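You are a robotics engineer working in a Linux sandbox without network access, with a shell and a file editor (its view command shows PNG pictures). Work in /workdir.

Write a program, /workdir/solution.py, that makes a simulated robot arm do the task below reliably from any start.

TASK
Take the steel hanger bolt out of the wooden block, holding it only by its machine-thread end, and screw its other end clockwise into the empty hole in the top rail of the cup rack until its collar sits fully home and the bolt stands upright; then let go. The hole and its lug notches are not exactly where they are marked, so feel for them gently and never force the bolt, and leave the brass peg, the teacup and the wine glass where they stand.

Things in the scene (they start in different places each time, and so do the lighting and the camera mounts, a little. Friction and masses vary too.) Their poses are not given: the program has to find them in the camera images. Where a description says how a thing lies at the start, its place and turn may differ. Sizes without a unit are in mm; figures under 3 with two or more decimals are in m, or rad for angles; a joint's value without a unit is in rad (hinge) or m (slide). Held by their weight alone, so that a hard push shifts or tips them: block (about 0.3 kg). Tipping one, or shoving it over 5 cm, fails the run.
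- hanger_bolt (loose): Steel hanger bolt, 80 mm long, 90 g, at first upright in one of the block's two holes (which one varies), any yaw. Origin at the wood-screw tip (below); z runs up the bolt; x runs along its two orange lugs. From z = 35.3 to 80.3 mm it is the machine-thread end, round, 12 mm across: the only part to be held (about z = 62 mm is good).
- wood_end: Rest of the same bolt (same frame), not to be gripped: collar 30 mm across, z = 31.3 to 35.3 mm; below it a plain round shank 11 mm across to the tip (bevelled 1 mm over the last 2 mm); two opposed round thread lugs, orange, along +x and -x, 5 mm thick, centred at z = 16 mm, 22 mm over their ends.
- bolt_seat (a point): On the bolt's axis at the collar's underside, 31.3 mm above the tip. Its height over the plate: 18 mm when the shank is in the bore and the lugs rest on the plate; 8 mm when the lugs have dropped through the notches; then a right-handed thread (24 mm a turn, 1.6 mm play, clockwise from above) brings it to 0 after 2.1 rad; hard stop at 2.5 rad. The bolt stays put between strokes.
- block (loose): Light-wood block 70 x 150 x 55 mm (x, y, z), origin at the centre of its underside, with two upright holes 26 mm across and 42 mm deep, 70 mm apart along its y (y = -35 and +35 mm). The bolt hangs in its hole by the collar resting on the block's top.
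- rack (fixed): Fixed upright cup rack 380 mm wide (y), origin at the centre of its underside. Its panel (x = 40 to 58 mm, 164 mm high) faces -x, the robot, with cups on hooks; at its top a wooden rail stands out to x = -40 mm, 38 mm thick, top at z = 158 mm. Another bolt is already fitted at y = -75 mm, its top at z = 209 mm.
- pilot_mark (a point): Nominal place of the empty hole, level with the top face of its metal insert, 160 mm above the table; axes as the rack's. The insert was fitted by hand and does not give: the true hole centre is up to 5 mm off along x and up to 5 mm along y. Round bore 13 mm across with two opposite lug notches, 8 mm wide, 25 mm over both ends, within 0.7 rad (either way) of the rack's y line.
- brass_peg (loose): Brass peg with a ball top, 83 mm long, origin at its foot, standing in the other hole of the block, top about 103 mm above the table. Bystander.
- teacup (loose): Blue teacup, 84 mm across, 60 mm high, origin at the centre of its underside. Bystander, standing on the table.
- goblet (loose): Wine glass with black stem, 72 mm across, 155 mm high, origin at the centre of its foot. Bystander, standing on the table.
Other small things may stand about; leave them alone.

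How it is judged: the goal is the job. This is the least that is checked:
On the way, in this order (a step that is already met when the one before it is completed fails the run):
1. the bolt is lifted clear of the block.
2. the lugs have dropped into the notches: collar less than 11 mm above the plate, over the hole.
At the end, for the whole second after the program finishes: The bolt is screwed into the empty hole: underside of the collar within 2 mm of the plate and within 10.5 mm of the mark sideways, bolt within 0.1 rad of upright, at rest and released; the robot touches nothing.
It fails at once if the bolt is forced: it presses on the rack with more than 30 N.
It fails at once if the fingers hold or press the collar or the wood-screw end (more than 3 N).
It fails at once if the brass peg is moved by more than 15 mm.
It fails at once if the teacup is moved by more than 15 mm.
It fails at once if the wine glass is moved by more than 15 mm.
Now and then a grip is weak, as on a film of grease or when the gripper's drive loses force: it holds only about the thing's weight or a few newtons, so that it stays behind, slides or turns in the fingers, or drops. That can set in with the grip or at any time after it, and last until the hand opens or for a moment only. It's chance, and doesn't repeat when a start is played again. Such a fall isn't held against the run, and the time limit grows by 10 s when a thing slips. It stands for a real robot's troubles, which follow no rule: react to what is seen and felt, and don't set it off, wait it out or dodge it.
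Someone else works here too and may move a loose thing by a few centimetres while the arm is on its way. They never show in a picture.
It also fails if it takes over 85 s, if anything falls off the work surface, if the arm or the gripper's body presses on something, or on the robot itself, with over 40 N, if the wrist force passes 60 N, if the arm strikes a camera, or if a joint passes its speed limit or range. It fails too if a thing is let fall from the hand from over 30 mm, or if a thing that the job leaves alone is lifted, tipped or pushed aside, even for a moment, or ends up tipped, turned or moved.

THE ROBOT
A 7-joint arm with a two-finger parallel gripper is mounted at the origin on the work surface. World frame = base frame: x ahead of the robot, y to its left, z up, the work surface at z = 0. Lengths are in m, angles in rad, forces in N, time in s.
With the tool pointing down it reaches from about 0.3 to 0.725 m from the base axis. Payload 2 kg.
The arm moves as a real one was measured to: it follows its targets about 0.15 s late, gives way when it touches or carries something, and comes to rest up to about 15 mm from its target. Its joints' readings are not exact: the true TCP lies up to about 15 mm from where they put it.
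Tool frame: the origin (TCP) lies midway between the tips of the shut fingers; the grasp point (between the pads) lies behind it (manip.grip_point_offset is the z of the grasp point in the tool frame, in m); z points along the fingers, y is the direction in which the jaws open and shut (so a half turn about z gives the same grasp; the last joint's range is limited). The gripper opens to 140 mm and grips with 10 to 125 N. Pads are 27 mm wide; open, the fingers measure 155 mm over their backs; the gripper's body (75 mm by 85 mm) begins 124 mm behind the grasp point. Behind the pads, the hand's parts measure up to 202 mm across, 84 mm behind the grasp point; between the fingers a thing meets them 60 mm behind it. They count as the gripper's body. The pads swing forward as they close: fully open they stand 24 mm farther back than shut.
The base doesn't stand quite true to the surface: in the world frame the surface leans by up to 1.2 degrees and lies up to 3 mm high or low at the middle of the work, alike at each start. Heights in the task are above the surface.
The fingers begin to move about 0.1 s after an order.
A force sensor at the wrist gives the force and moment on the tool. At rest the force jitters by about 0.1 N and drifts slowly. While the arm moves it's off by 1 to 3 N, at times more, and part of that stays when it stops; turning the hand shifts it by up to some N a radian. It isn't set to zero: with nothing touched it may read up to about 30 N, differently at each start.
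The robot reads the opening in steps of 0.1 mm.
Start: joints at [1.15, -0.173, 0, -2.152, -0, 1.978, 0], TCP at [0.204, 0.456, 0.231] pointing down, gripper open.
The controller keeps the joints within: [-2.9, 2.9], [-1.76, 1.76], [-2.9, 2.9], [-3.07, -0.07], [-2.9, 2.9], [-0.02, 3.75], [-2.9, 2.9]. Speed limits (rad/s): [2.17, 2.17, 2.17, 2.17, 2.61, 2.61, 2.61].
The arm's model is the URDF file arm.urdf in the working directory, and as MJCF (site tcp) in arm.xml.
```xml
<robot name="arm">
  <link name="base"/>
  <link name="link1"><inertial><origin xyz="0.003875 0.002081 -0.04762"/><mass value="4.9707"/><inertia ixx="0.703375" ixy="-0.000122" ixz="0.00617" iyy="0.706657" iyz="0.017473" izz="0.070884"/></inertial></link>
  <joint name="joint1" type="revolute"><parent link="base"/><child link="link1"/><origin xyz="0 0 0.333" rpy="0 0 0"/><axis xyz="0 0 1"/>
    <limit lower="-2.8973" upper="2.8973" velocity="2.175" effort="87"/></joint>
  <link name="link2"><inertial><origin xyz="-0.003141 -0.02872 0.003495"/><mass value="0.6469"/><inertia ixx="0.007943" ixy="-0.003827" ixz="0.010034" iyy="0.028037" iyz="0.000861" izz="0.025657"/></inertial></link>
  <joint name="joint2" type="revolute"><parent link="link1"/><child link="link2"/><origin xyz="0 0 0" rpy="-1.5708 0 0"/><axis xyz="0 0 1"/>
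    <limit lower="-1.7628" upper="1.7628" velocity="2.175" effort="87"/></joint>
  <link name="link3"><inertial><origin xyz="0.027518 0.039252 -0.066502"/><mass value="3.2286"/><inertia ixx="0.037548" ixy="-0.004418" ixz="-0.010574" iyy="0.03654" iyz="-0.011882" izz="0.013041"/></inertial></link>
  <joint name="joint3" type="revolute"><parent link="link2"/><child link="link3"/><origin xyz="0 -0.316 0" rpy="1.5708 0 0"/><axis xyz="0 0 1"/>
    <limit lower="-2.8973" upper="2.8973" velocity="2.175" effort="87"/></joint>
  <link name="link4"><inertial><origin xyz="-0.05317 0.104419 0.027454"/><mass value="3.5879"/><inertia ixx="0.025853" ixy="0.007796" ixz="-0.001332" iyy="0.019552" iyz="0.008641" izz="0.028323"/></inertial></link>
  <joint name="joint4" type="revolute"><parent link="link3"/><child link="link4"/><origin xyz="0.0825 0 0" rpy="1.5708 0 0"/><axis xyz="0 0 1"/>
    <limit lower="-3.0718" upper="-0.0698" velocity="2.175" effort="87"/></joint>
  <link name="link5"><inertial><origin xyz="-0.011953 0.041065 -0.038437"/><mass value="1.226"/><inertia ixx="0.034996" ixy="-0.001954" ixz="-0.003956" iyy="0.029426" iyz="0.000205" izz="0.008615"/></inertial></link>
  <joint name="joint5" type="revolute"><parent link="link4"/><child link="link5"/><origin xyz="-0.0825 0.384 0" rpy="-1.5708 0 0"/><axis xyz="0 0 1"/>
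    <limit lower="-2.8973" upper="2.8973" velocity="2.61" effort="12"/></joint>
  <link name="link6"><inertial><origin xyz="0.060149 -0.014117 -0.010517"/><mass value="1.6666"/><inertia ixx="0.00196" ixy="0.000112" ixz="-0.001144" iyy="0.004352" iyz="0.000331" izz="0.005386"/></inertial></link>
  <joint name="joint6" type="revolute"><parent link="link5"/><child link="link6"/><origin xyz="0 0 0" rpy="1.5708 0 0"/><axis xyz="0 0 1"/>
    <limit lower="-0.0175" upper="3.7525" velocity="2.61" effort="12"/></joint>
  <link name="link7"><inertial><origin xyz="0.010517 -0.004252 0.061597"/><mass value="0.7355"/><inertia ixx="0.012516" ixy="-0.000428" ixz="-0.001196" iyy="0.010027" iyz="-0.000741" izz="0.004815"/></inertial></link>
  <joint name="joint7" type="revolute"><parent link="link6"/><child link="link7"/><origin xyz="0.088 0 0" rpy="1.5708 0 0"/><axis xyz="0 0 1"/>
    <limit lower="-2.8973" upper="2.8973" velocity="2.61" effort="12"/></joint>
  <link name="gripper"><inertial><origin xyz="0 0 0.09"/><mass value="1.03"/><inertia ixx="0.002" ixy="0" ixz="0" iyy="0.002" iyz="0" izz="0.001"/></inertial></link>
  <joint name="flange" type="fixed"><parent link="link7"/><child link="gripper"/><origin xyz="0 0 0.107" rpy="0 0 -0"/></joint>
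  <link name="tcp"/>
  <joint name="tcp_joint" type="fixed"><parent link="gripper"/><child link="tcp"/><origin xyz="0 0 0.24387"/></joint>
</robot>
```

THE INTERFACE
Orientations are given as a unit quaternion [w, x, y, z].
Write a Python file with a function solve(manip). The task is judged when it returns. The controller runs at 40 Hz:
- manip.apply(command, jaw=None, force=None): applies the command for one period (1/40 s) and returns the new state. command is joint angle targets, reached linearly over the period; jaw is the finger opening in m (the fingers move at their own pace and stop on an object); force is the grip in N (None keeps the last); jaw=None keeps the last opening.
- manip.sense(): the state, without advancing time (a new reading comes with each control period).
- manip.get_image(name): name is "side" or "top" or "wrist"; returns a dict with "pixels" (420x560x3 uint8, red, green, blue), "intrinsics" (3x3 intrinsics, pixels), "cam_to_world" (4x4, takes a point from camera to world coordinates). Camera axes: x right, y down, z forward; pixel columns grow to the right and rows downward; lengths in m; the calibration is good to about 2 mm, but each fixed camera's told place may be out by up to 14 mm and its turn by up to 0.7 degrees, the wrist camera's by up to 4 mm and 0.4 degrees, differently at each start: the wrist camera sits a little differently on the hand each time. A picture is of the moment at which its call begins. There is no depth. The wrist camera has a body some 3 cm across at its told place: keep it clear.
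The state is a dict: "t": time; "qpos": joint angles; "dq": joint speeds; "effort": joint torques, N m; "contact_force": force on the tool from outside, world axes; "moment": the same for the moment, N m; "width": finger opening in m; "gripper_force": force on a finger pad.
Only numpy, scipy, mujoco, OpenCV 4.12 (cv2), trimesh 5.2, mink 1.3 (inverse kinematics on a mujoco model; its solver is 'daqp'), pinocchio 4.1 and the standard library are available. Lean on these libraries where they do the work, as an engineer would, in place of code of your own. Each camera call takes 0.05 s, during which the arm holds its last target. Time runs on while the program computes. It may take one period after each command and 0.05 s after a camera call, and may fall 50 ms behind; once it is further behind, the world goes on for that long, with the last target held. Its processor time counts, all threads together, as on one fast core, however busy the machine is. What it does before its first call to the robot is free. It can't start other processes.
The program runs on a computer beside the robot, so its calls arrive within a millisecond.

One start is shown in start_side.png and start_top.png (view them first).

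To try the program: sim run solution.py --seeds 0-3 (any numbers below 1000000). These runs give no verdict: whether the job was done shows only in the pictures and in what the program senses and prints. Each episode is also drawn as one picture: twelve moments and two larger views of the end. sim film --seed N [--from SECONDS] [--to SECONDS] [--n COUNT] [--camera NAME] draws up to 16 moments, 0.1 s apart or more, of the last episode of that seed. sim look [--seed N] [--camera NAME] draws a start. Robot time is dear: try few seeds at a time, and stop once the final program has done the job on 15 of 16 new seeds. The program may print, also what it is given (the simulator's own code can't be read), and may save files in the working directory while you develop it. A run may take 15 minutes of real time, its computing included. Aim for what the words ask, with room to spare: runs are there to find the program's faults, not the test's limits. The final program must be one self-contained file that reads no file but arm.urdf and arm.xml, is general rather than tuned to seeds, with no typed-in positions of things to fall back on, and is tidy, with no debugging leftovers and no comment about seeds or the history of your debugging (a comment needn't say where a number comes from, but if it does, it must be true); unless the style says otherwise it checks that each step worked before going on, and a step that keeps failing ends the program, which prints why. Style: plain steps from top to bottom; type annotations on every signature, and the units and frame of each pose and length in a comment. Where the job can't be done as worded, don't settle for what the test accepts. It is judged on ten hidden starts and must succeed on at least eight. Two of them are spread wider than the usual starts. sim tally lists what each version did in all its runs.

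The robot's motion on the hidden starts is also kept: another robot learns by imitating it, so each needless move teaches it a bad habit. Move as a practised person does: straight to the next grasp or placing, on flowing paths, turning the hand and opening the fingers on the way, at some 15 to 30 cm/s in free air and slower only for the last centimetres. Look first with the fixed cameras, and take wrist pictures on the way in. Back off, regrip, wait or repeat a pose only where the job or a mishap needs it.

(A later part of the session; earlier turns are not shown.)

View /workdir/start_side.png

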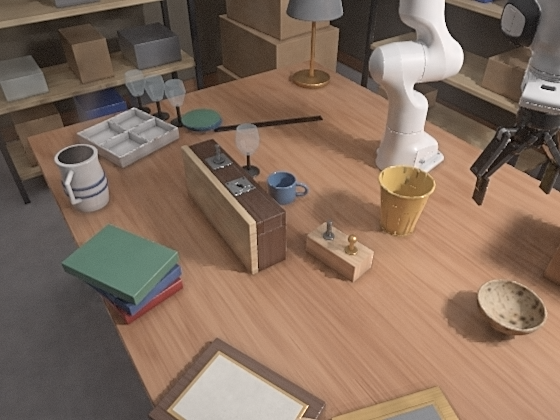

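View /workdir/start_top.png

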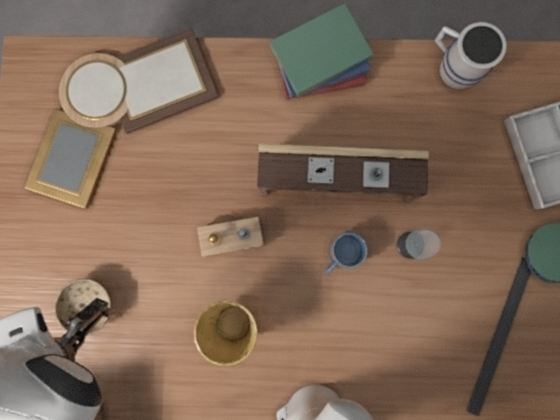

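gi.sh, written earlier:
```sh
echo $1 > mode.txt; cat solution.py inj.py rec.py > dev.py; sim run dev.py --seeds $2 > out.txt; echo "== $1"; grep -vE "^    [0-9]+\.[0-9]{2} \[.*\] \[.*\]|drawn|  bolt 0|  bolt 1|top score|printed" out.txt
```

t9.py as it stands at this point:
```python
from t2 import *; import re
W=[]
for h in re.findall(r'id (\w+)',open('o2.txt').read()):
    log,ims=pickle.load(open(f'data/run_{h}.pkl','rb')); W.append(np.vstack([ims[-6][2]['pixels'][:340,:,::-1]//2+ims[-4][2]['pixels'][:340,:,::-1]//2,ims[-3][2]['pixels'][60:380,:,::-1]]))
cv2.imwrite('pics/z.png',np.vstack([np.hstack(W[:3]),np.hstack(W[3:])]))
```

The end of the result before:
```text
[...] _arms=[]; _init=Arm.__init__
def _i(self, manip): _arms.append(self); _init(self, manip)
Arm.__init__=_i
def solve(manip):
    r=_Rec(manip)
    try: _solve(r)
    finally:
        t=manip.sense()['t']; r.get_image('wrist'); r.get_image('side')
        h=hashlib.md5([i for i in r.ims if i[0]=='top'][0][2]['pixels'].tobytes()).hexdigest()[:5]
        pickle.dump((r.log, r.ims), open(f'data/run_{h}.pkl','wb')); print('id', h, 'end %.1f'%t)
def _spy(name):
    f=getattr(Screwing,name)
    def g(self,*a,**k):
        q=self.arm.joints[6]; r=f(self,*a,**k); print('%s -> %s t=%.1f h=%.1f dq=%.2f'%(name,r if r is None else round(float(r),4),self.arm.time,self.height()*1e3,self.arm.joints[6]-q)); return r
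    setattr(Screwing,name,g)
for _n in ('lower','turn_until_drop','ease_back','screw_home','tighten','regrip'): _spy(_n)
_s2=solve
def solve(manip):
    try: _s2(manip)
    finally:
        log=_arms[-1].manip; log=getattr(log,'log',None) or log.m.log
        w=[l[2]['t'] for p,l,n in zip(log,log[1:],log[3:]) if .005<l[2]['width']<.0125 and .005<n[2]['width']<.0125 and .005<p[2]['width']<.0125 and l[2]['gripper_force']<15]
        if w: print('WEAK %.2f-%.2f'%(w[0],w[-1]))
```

```bash
cd /workdir && sim run solution.py --seeds 300-307
```

```text
seed 300: ran (13.97 s, 0.17 s of it while the program computed)
  peaks (forces smoothed over 0.04 s; joint_speed as a share of its limit): {'wrist_N': 6.27, 'joint_speed': 0.69}
  printed:
    The bolt is screwed home.
seed 301: ran (13.77 s, 0.17 s of it while the program computed)
  peaks (forces smoothed over 0.04 s; joint_speed as a share of its limit): {'wrist_N': 6.2, 'joint_speed': 0.51}
  printed:
    The bolt is screwed home.
seed 302: ran (14.03 s, 0.18 s of it while the program computed)
  peaks (forces smoothed over 0.04 s; joint_speed as a share of its limit): {'wrist_N': 5.92, 'joint_speed': 0.61}
  printed:
    The bolt is screwed home.
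seed 303: ran (13.82 s, 0.17 s of it while the program computed)
  peaks (forces smoothed over 0.04 s; joint_speed as a share of its limit): {'wrist_N': 6.3, 'joint_speed': 0.65}
  printed:
    The bolt is screwed home.
seed 304: ran (14.61 s, 0.18 s of it while the program computed)
  peaks (forces smoothed over 0.04 s; joint_speed as a share of its limit): {'wrist_N': 6.67, 'joint_speed': 0.72}
  printed:
    The bolt is screwed home.
seed 305: ran (15.01 s, 0.18 s of it while the program computed)
  peaks (forces smoothed over 0.04 s; joint_speed as a share of its limit): {'wrist_N': 5.89, 'joint_speed': 0.7}
  printed:
    The bolt is screwed home.
seed 306: ran (13.22 s, 0.17 s of it while the program computed)
  peaks (forces smoothed over 0.04 s; joint_speed as a share of its limit): {'wrist_N': 6.47, 'joint_speed': 0.72}
  printed:
    The bolt is screwed home.
seed 307: ran (12.97 s, 0.17 s of it while the program computed)
  peaks (forces smoothed over 0.04 s; joint_speed as a share of its limit): {'wrist_N': 6.29, 'joint_speed': 0.75}
  printed:
    The bolt is screwed home.
seed 300 drawn, picture: /workdir/pics/film_83_300.png
seed 301 drawn, picture: /workdir/pics/film_83_301.png
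seed 302 drawn, picture: /workdir/pics/film_83_302.png
seed 303 drawn, picture: /workdir/pics/film_83_303.png
seed 304 drawn, picture: /workdir/pics/film_83_304.png
seed 305 drawn, picture: /workdir/pics/film_83_305.png
seed 306 drawn, picture: /workdir/pics/film_83_306.png
seed 307 drawn, picture: /workdir/pics/film_83_307.png
8 run
```

```bash
cd /workdir && sim run solution.py --seeds 308-315
```

View /workdir/pics/film_83_305.png

```text
seed 308: ran (14.67 s, 0.27 s of it while the program computed)
  peaks (forces smoothed over 0.04 s; joint_speed as a share of its limit): {'wrist_N': 6.19, 'joint_speed': 0.67}
  printed:
    The bolt is screwed home.
seed 309: ran (12.95 s, 0.28 s of it while the program computed)
  peaks (forces smoothed over 0.04 s; joint_speed as a share of its limit): {'wrist_N': 5.85, 'joint_speed': 0.63}
  printed:
    The bolt is screwed home.
seed 310: ran (14.61 s, 0.26 s of it while the program computed)
  peaks (forces smoothed over 0.04 s; joint_speed as a share of its limit): {'wrist_N': 7.44, 'joint_speed': 0.69}
  printed:
    The bolt is screwed home.
seed 311: ran (12.27 s, 0.19 s of it while the program computed)
  peaks (forces smoothed over 0.04 s; joint_speed as a share of its limit): {'wrist_N': 5.86, 'joint_speed': 0.51}
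  printed:
    The bolt is screwed home.
seed 312: ran (14.4 s, 0.12 s of it while the program computed)
  peaks (forces smoothed over 0.04 s; joint_speed as a share of its limit): {'wrist_N': 6.0, 'joint_speed': 0.51}
  printed:
    The bolt is screwed home.
seed 313: ran (14.97 s, 0.29 s of it while the program computed)
  peaks (forces smoothed over 0.04 s; joint_speed as a share of its limit): {'wrist_N': 5.29, 'joint_speed': 0.51}
  printed:
    The bolt is screwed home.
seed 314: ran (12.36 s, 0.18 s of it while the program computed)
  peaks (forces smoothed over 0.04 s; joint_speed as a share of its limit): {'wrist_N': 6.73, 'joint_speed': 0.72}
  printed:
    The bolt is screwed home.
seed 315: ran (12.21 s, 0.16 s of it while the program computed)
  peaks (forces smoothed over 0.04 s; joint_speed as a share of its limit): {'wrist_N': 4.8, 'joint_speed': 0.67}
  printed:
    The bolt is screwed home.
seed 308 drawn, picture: /workdir/pics/film_91_308.png
seed 309 drawn, picture: /workdir/pics/film_91_309.png
seed 310 drawn, picture: /workdir/pics/film_91_310.png
seed 311 drawn, picture: /workdir/pics/film_91_311.png
seed 312 drawn, picture: /workdir/pics/film_91_312.png
seed 313 drawn, picture: /workdir/pics/film_91_313.png
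seed 314 drawn, picture: /workdir/pics/film_91_314.png
seed 315 drawn, picture: /workdir/pics/film_91_315.png
8 run
```

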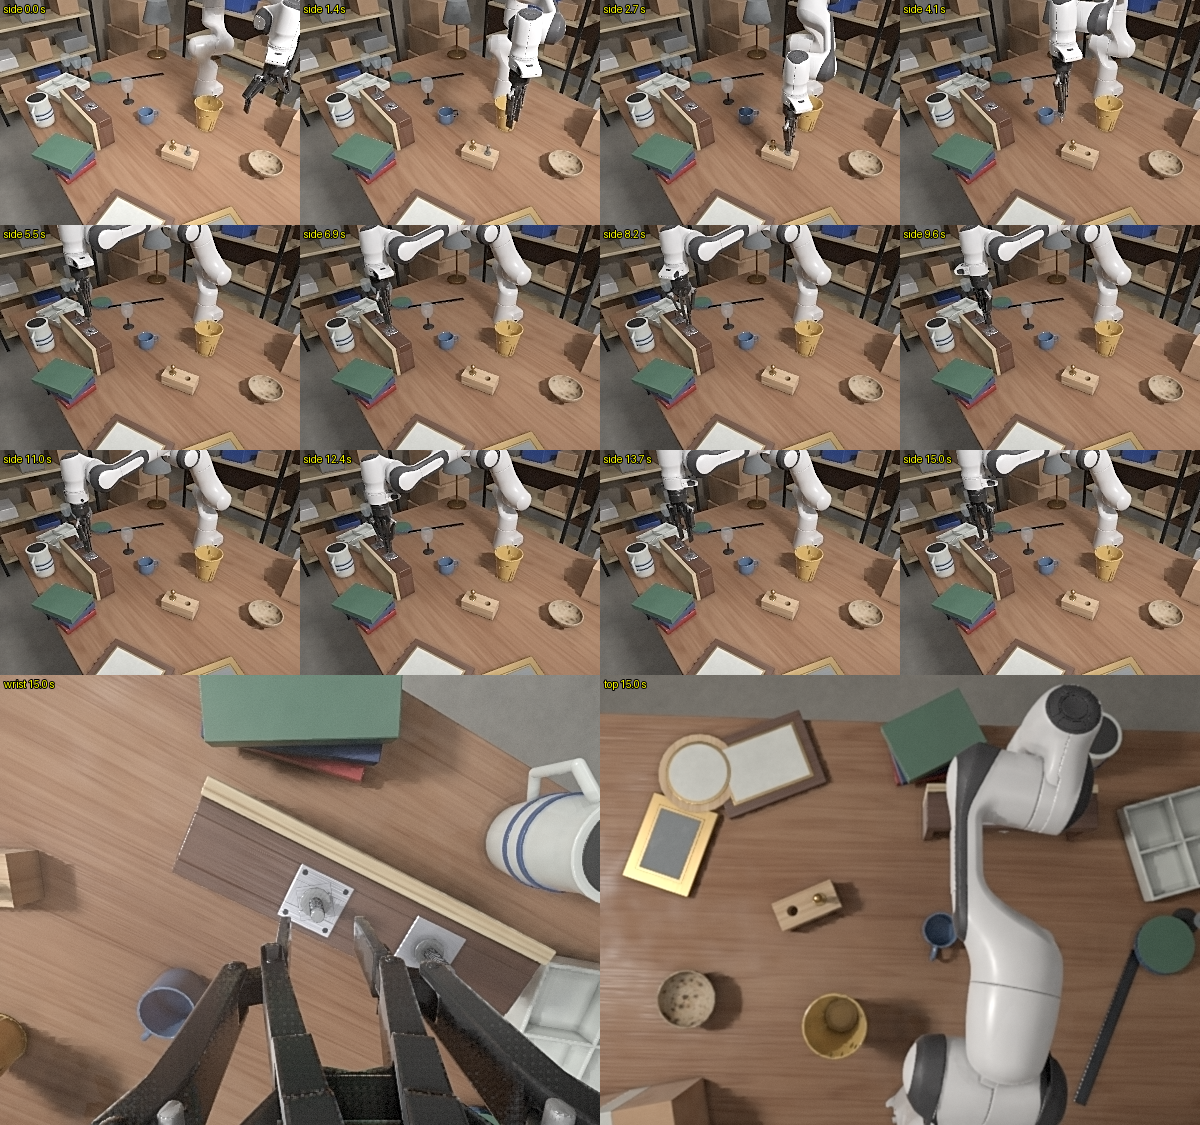

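```bash
cd /workdir && python -c "
import cv2,glob,numpy as np
t=[];u=[]
for s in range(300,316):
    im=cv2.imread(sorted(glob.glob(f'pics/film_*_{s}.png'))[-1])
    c=cv2.resize(im[675+150:675+300,225:425],None,fx=1.9,fy=1.9,interpolation=cv2.INTER_CUBIC);cv2.putText(c,str(s),(4,20),0,.7,(0,255,255),2);t.append(c)
    a,b=im[0:225,0:300],im[450:675,900:1200]
    d=np.hstack([b,cv2.absdiff(a,b)]);cv2.putText(d,str(s),(4,215),0,.7,(0,255,255),2);u.append(d)
cv2.imwrite('pics/z.png',np.vstack([np.hstack(t[i:i+4]) for i in range(0,16,4)]))
u+= [u[0]*0]*2
cv2.imwrite('pics/y.png',np.vstack([np.hstack(u[i:i+3]) for i in range(0,18,3)]))
"; sim tally | tail -30
```

View /workdir/pics/z.png

View /workdir/pics/y.png

```text
versions 1-5: 30 runs
version 6, dev.py: 4 runs, on seeds 2-5; peak wrist force 7 N, highest fall 0 mm, largest shift of a thing to be left alone 0 mm
version 7, dev.py: 8 runs, on seeds 6-13; peak wrist force 7 N, highest fall 0 mm, largest shift of a thing to be left alone 0 mm
version 8, dev.py: 1 runs, on seeds 5; peak wrist force 6 N, highest fall 1 mm, largest shift of a thing to be left alone 0 mm
version 9, dev.py: 2 runs, on seeds 12-13; peak wrist force 7 N, highest fall 0 mm, largest shift of a thing to be left alone 0 mm
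version 10, dev.py: 1 runs, on seeds 11; peak wrist force 7 N, highest fall 0 mm, largest shift of a thing to be left alone 0 mm
version 11, dev.py: 4 runs, on seeds 14-17; peak wrist force 9 N, highest fall 0 mm, largest shift of a thing to be left alone 0 mm
version 12, dev.py: 6 runs, on seeds 20-25; peak wrist force 4 N, highest fall 149 mm, largest shift of a thing to be left alone 1 mm
version 13, dev.py: 8 runs, on seeds 100-107; peak wrist force 7 N, highest fall 0 mm, largest shift of a thing to be left alone 0 mm
version 14, dev.py: 8 runs, on seeds 200-207; peak wrist force 7 N, highest fall 1 mm, largest shift of a thing to be left alone 0 mm
version 15, dev.py: 1 runs, on seeds 200; peak wrist force 6 N, highest fall 0 mm, largest shift of a thing to be left alone 0 mm
version 16, dev.py: 2 runs, on seeds 15-16; peak wrist force 10 N, highest fall 0 mm, largest shift of a thing to be left alone 0 mm
version 17, solution.py as it stands: 16 runs, on seeds 300-315; peak wrist force 7 N, highest fall 0 mm, largest shift of a thing to be left alone 0 mm
```

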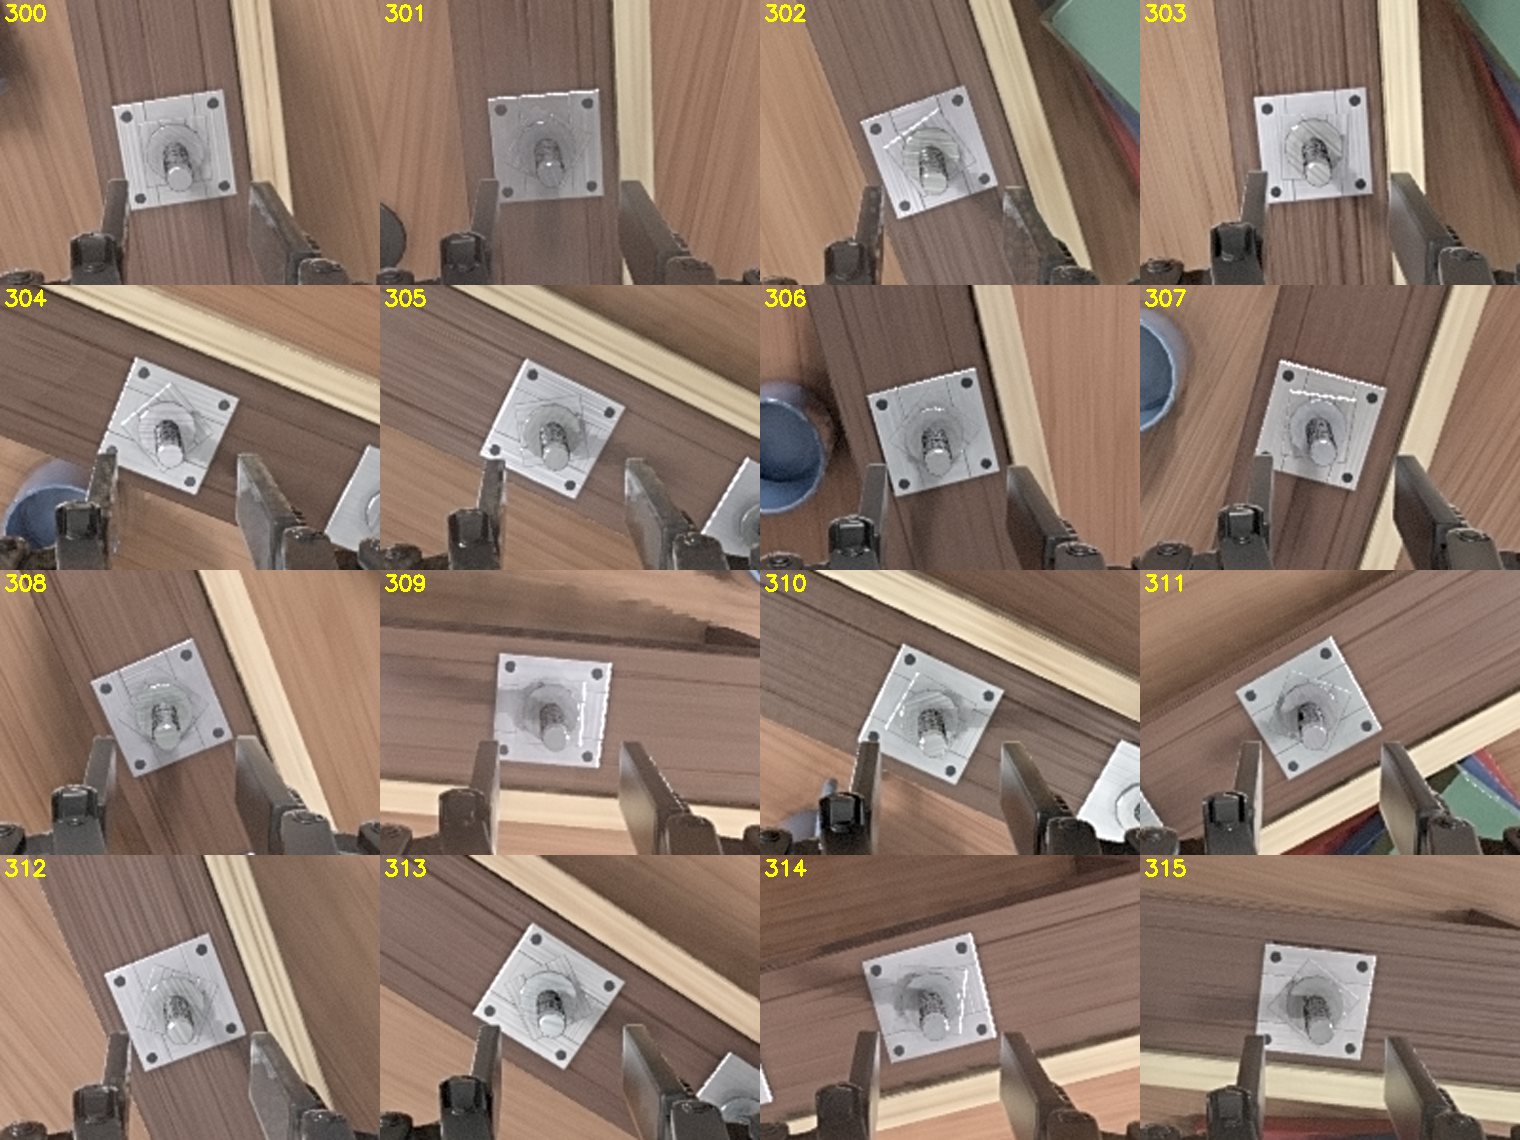

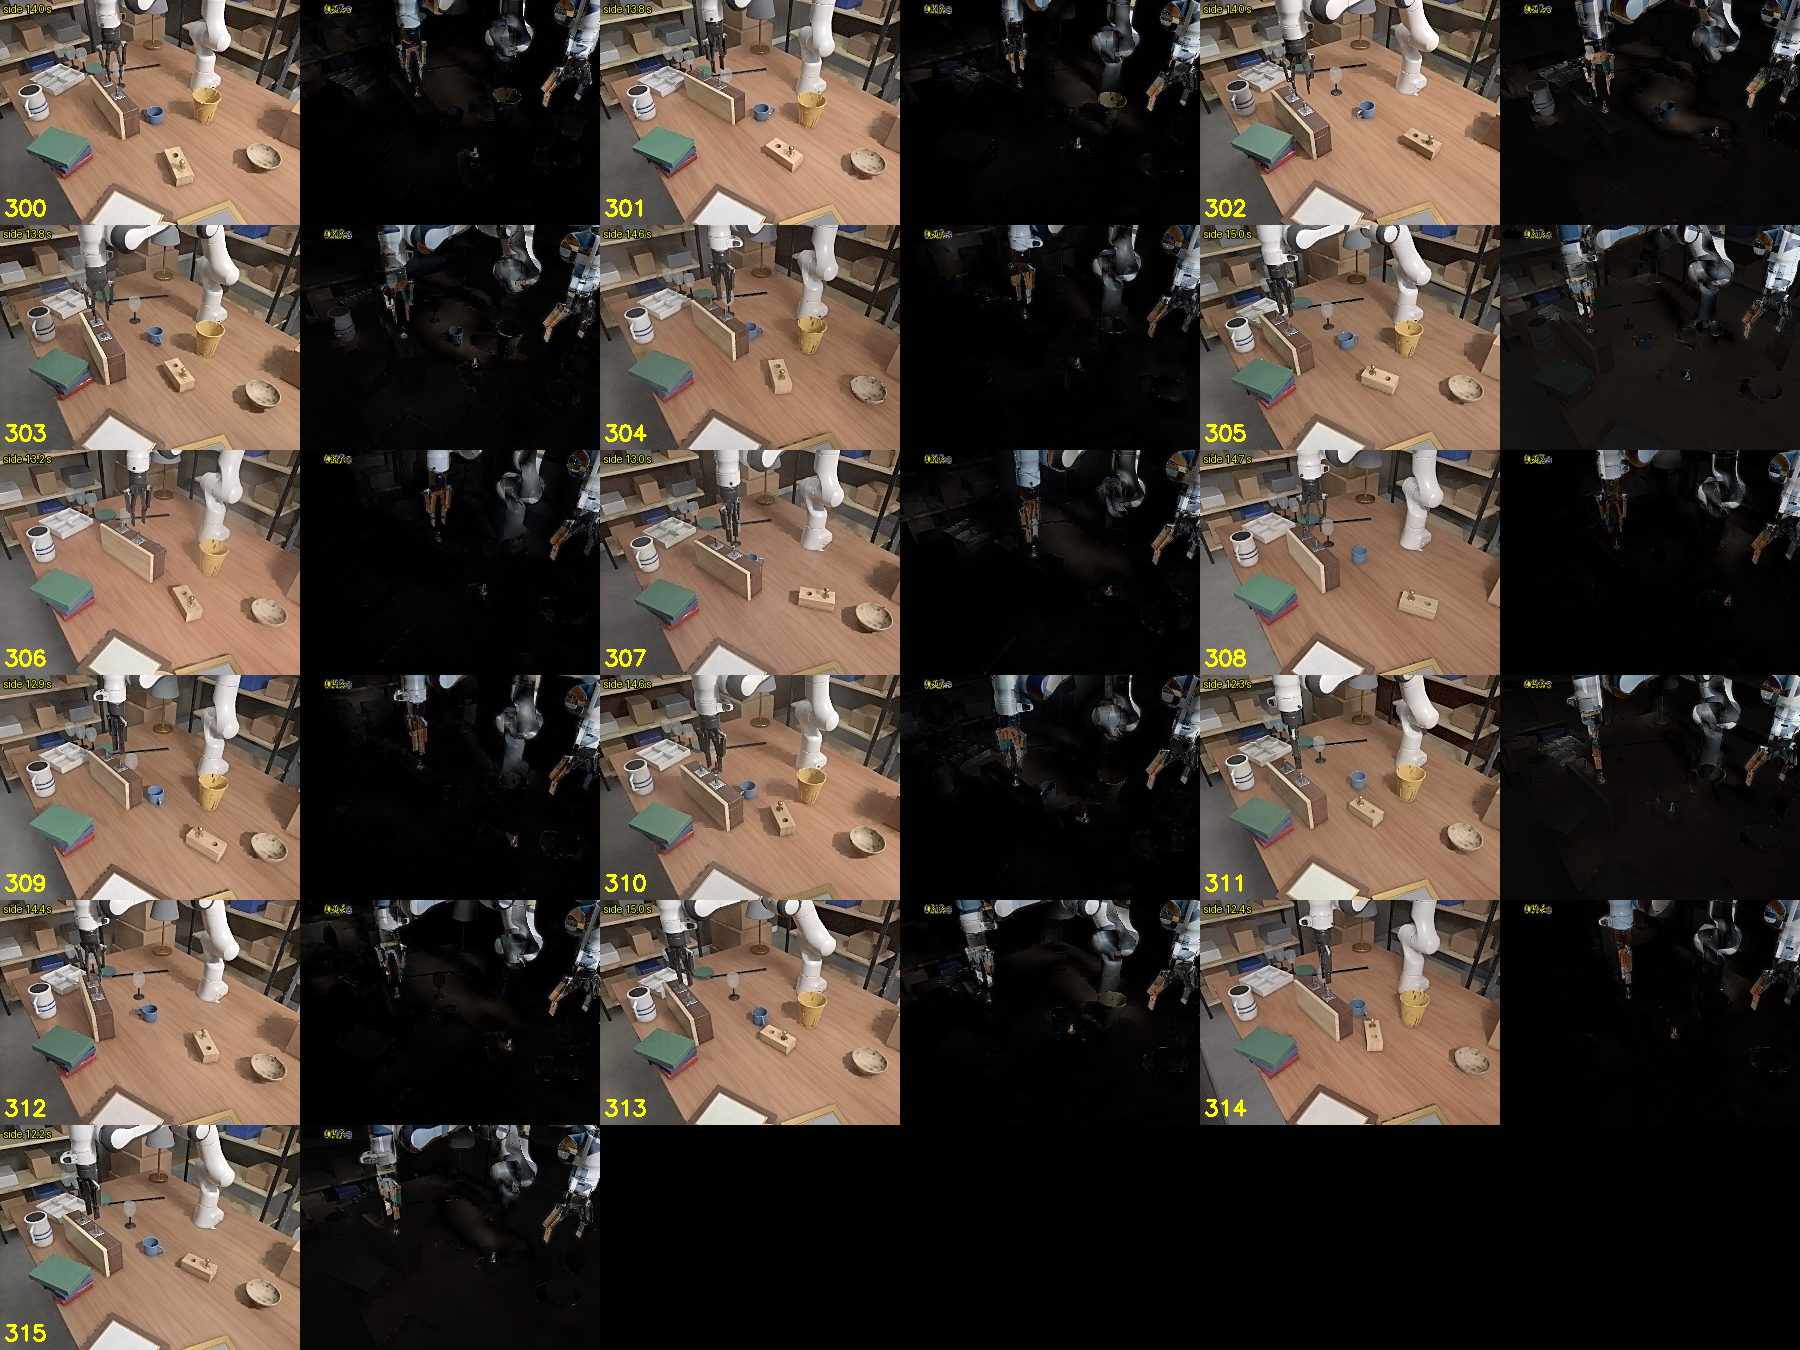

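```bash
cd /workdir && ls -lt *.py *.sh | head -20; grep -il drop *.py *.sh; ls -l pics/film_*_2[0-5].png; for f in $(ls *drop*.py 2>/dev/null); do echo "== $f"; cat $f; done; cat gi.sh
```

```text
-rw-r--r-- 1 agent agent 43785 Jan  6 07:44 dev.py
-rw-r--r-- 1 agent agent 40536 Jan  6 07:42 solution.py
-rw-r--r-- 1 agent agent  1700 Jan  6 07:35 rec.py
-rw-r--r-- 1 agent agent   352 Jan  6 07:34 t9.py
-rw-r--r-- 1 agent agent   571 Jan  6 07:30 x4.py
-rw-r--r-- 1 agent agent   208 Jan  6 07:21 gi.sh
-rw-r--r-- 1 agent agent  1549 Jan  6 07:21 inj.py
-rw-r--r-- 1 agent agent   956 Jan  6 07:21 t8.py
-rw-r--r-- 1 agent agent  1127 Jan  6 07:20 t3.py
-rw-r--r-- 1 agent agent   393 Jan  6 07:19 t7.py
-rw-r--r-- 1 agent agent  1391 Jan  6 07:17 x3.py
-rw-r--r-- 1 agent agent   870 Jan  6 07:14 x2.py
-rw-r--r-- 1 agent agent   531 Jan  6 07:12 t6.py
-rw-r--r-- 1 agent agent  1339 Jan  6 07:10 x1.py
-rw-r--r-- 1 agent agent   530 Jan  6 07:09 fin.py
-rw-r--r-- 1 agent agent   379 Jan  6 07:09 t5.py
-rw-r--r-- 1 agent agent   247 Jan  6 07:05 ed.py
-rw-r--r-- 1 agent agent  1253 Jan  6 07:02 pl.py
-rw-r--r-- 1 agent agent   475 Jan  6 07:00 t4.py
-rw-r--r-- 1 agent agent  2359 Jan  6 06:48 t2.py
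dev.py
inj.py
rec.py
solution.py
-rw-r--r-- 1 agent agent 1778336 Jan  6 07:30 pics/film_51_20.png
-rw-r--r-- 1 agent agent 1731384 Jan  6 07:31 pics/film_52_21.png
-rw-r--r-- 1 agent agent 1763430 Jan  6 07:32 pics/film_53_22.png
-rw-r--r-- 1 agent agent 1928656 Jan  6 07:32 pics/film_54_23.png
-rw-r--r-- 1 agent agent 1768396 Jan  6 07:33 pics/film_55_24.png
-rw-r--r-- 1 agent agent 1736286 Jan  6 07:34 pics/film_56_25.png
echo $1 > mode.txt; cat solution.py inj.py rec.py > dev.py; sim run dev.py --seeds $2 > out.txt; echo "== $1"; grep -vE "^    [0-9]+\.[0-9]{2} \[.*\] \[.*\]|drawn|  bolt 0|  bolt 1|top score|printed" out.txt
```

```bash
cd /workdir && cat x4.py
```

```text

def do_job(manip):
    arm = Arm(manip); mount = calibrate_wrist_camera(arm); block, plate = survey(fixed_view(manip, "top")); arm.sense()
    block, seat = reach_bolt(arm, mount, block, plate); close_hand(arm)
    held = np.linalg.solve(arm.tool, np.r_[seat, 1])[:3] * [1, 0, 1]
    plate[2] += UP @ (block[:3] - plate[:3]) + PLATE_HEIGHT - BLOCK_HEIGHT
    print(carry(arm, mount, plate, held), arm.time, arm.tool[:3,3]); arm.halt(.25); arm.jaw=.14; arm.move([*arm.goal[:2],.28])
    for k in range(4): arm.wait(.6); wrist_view(arm, mount)
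    fixed_view(manip,'top')
```

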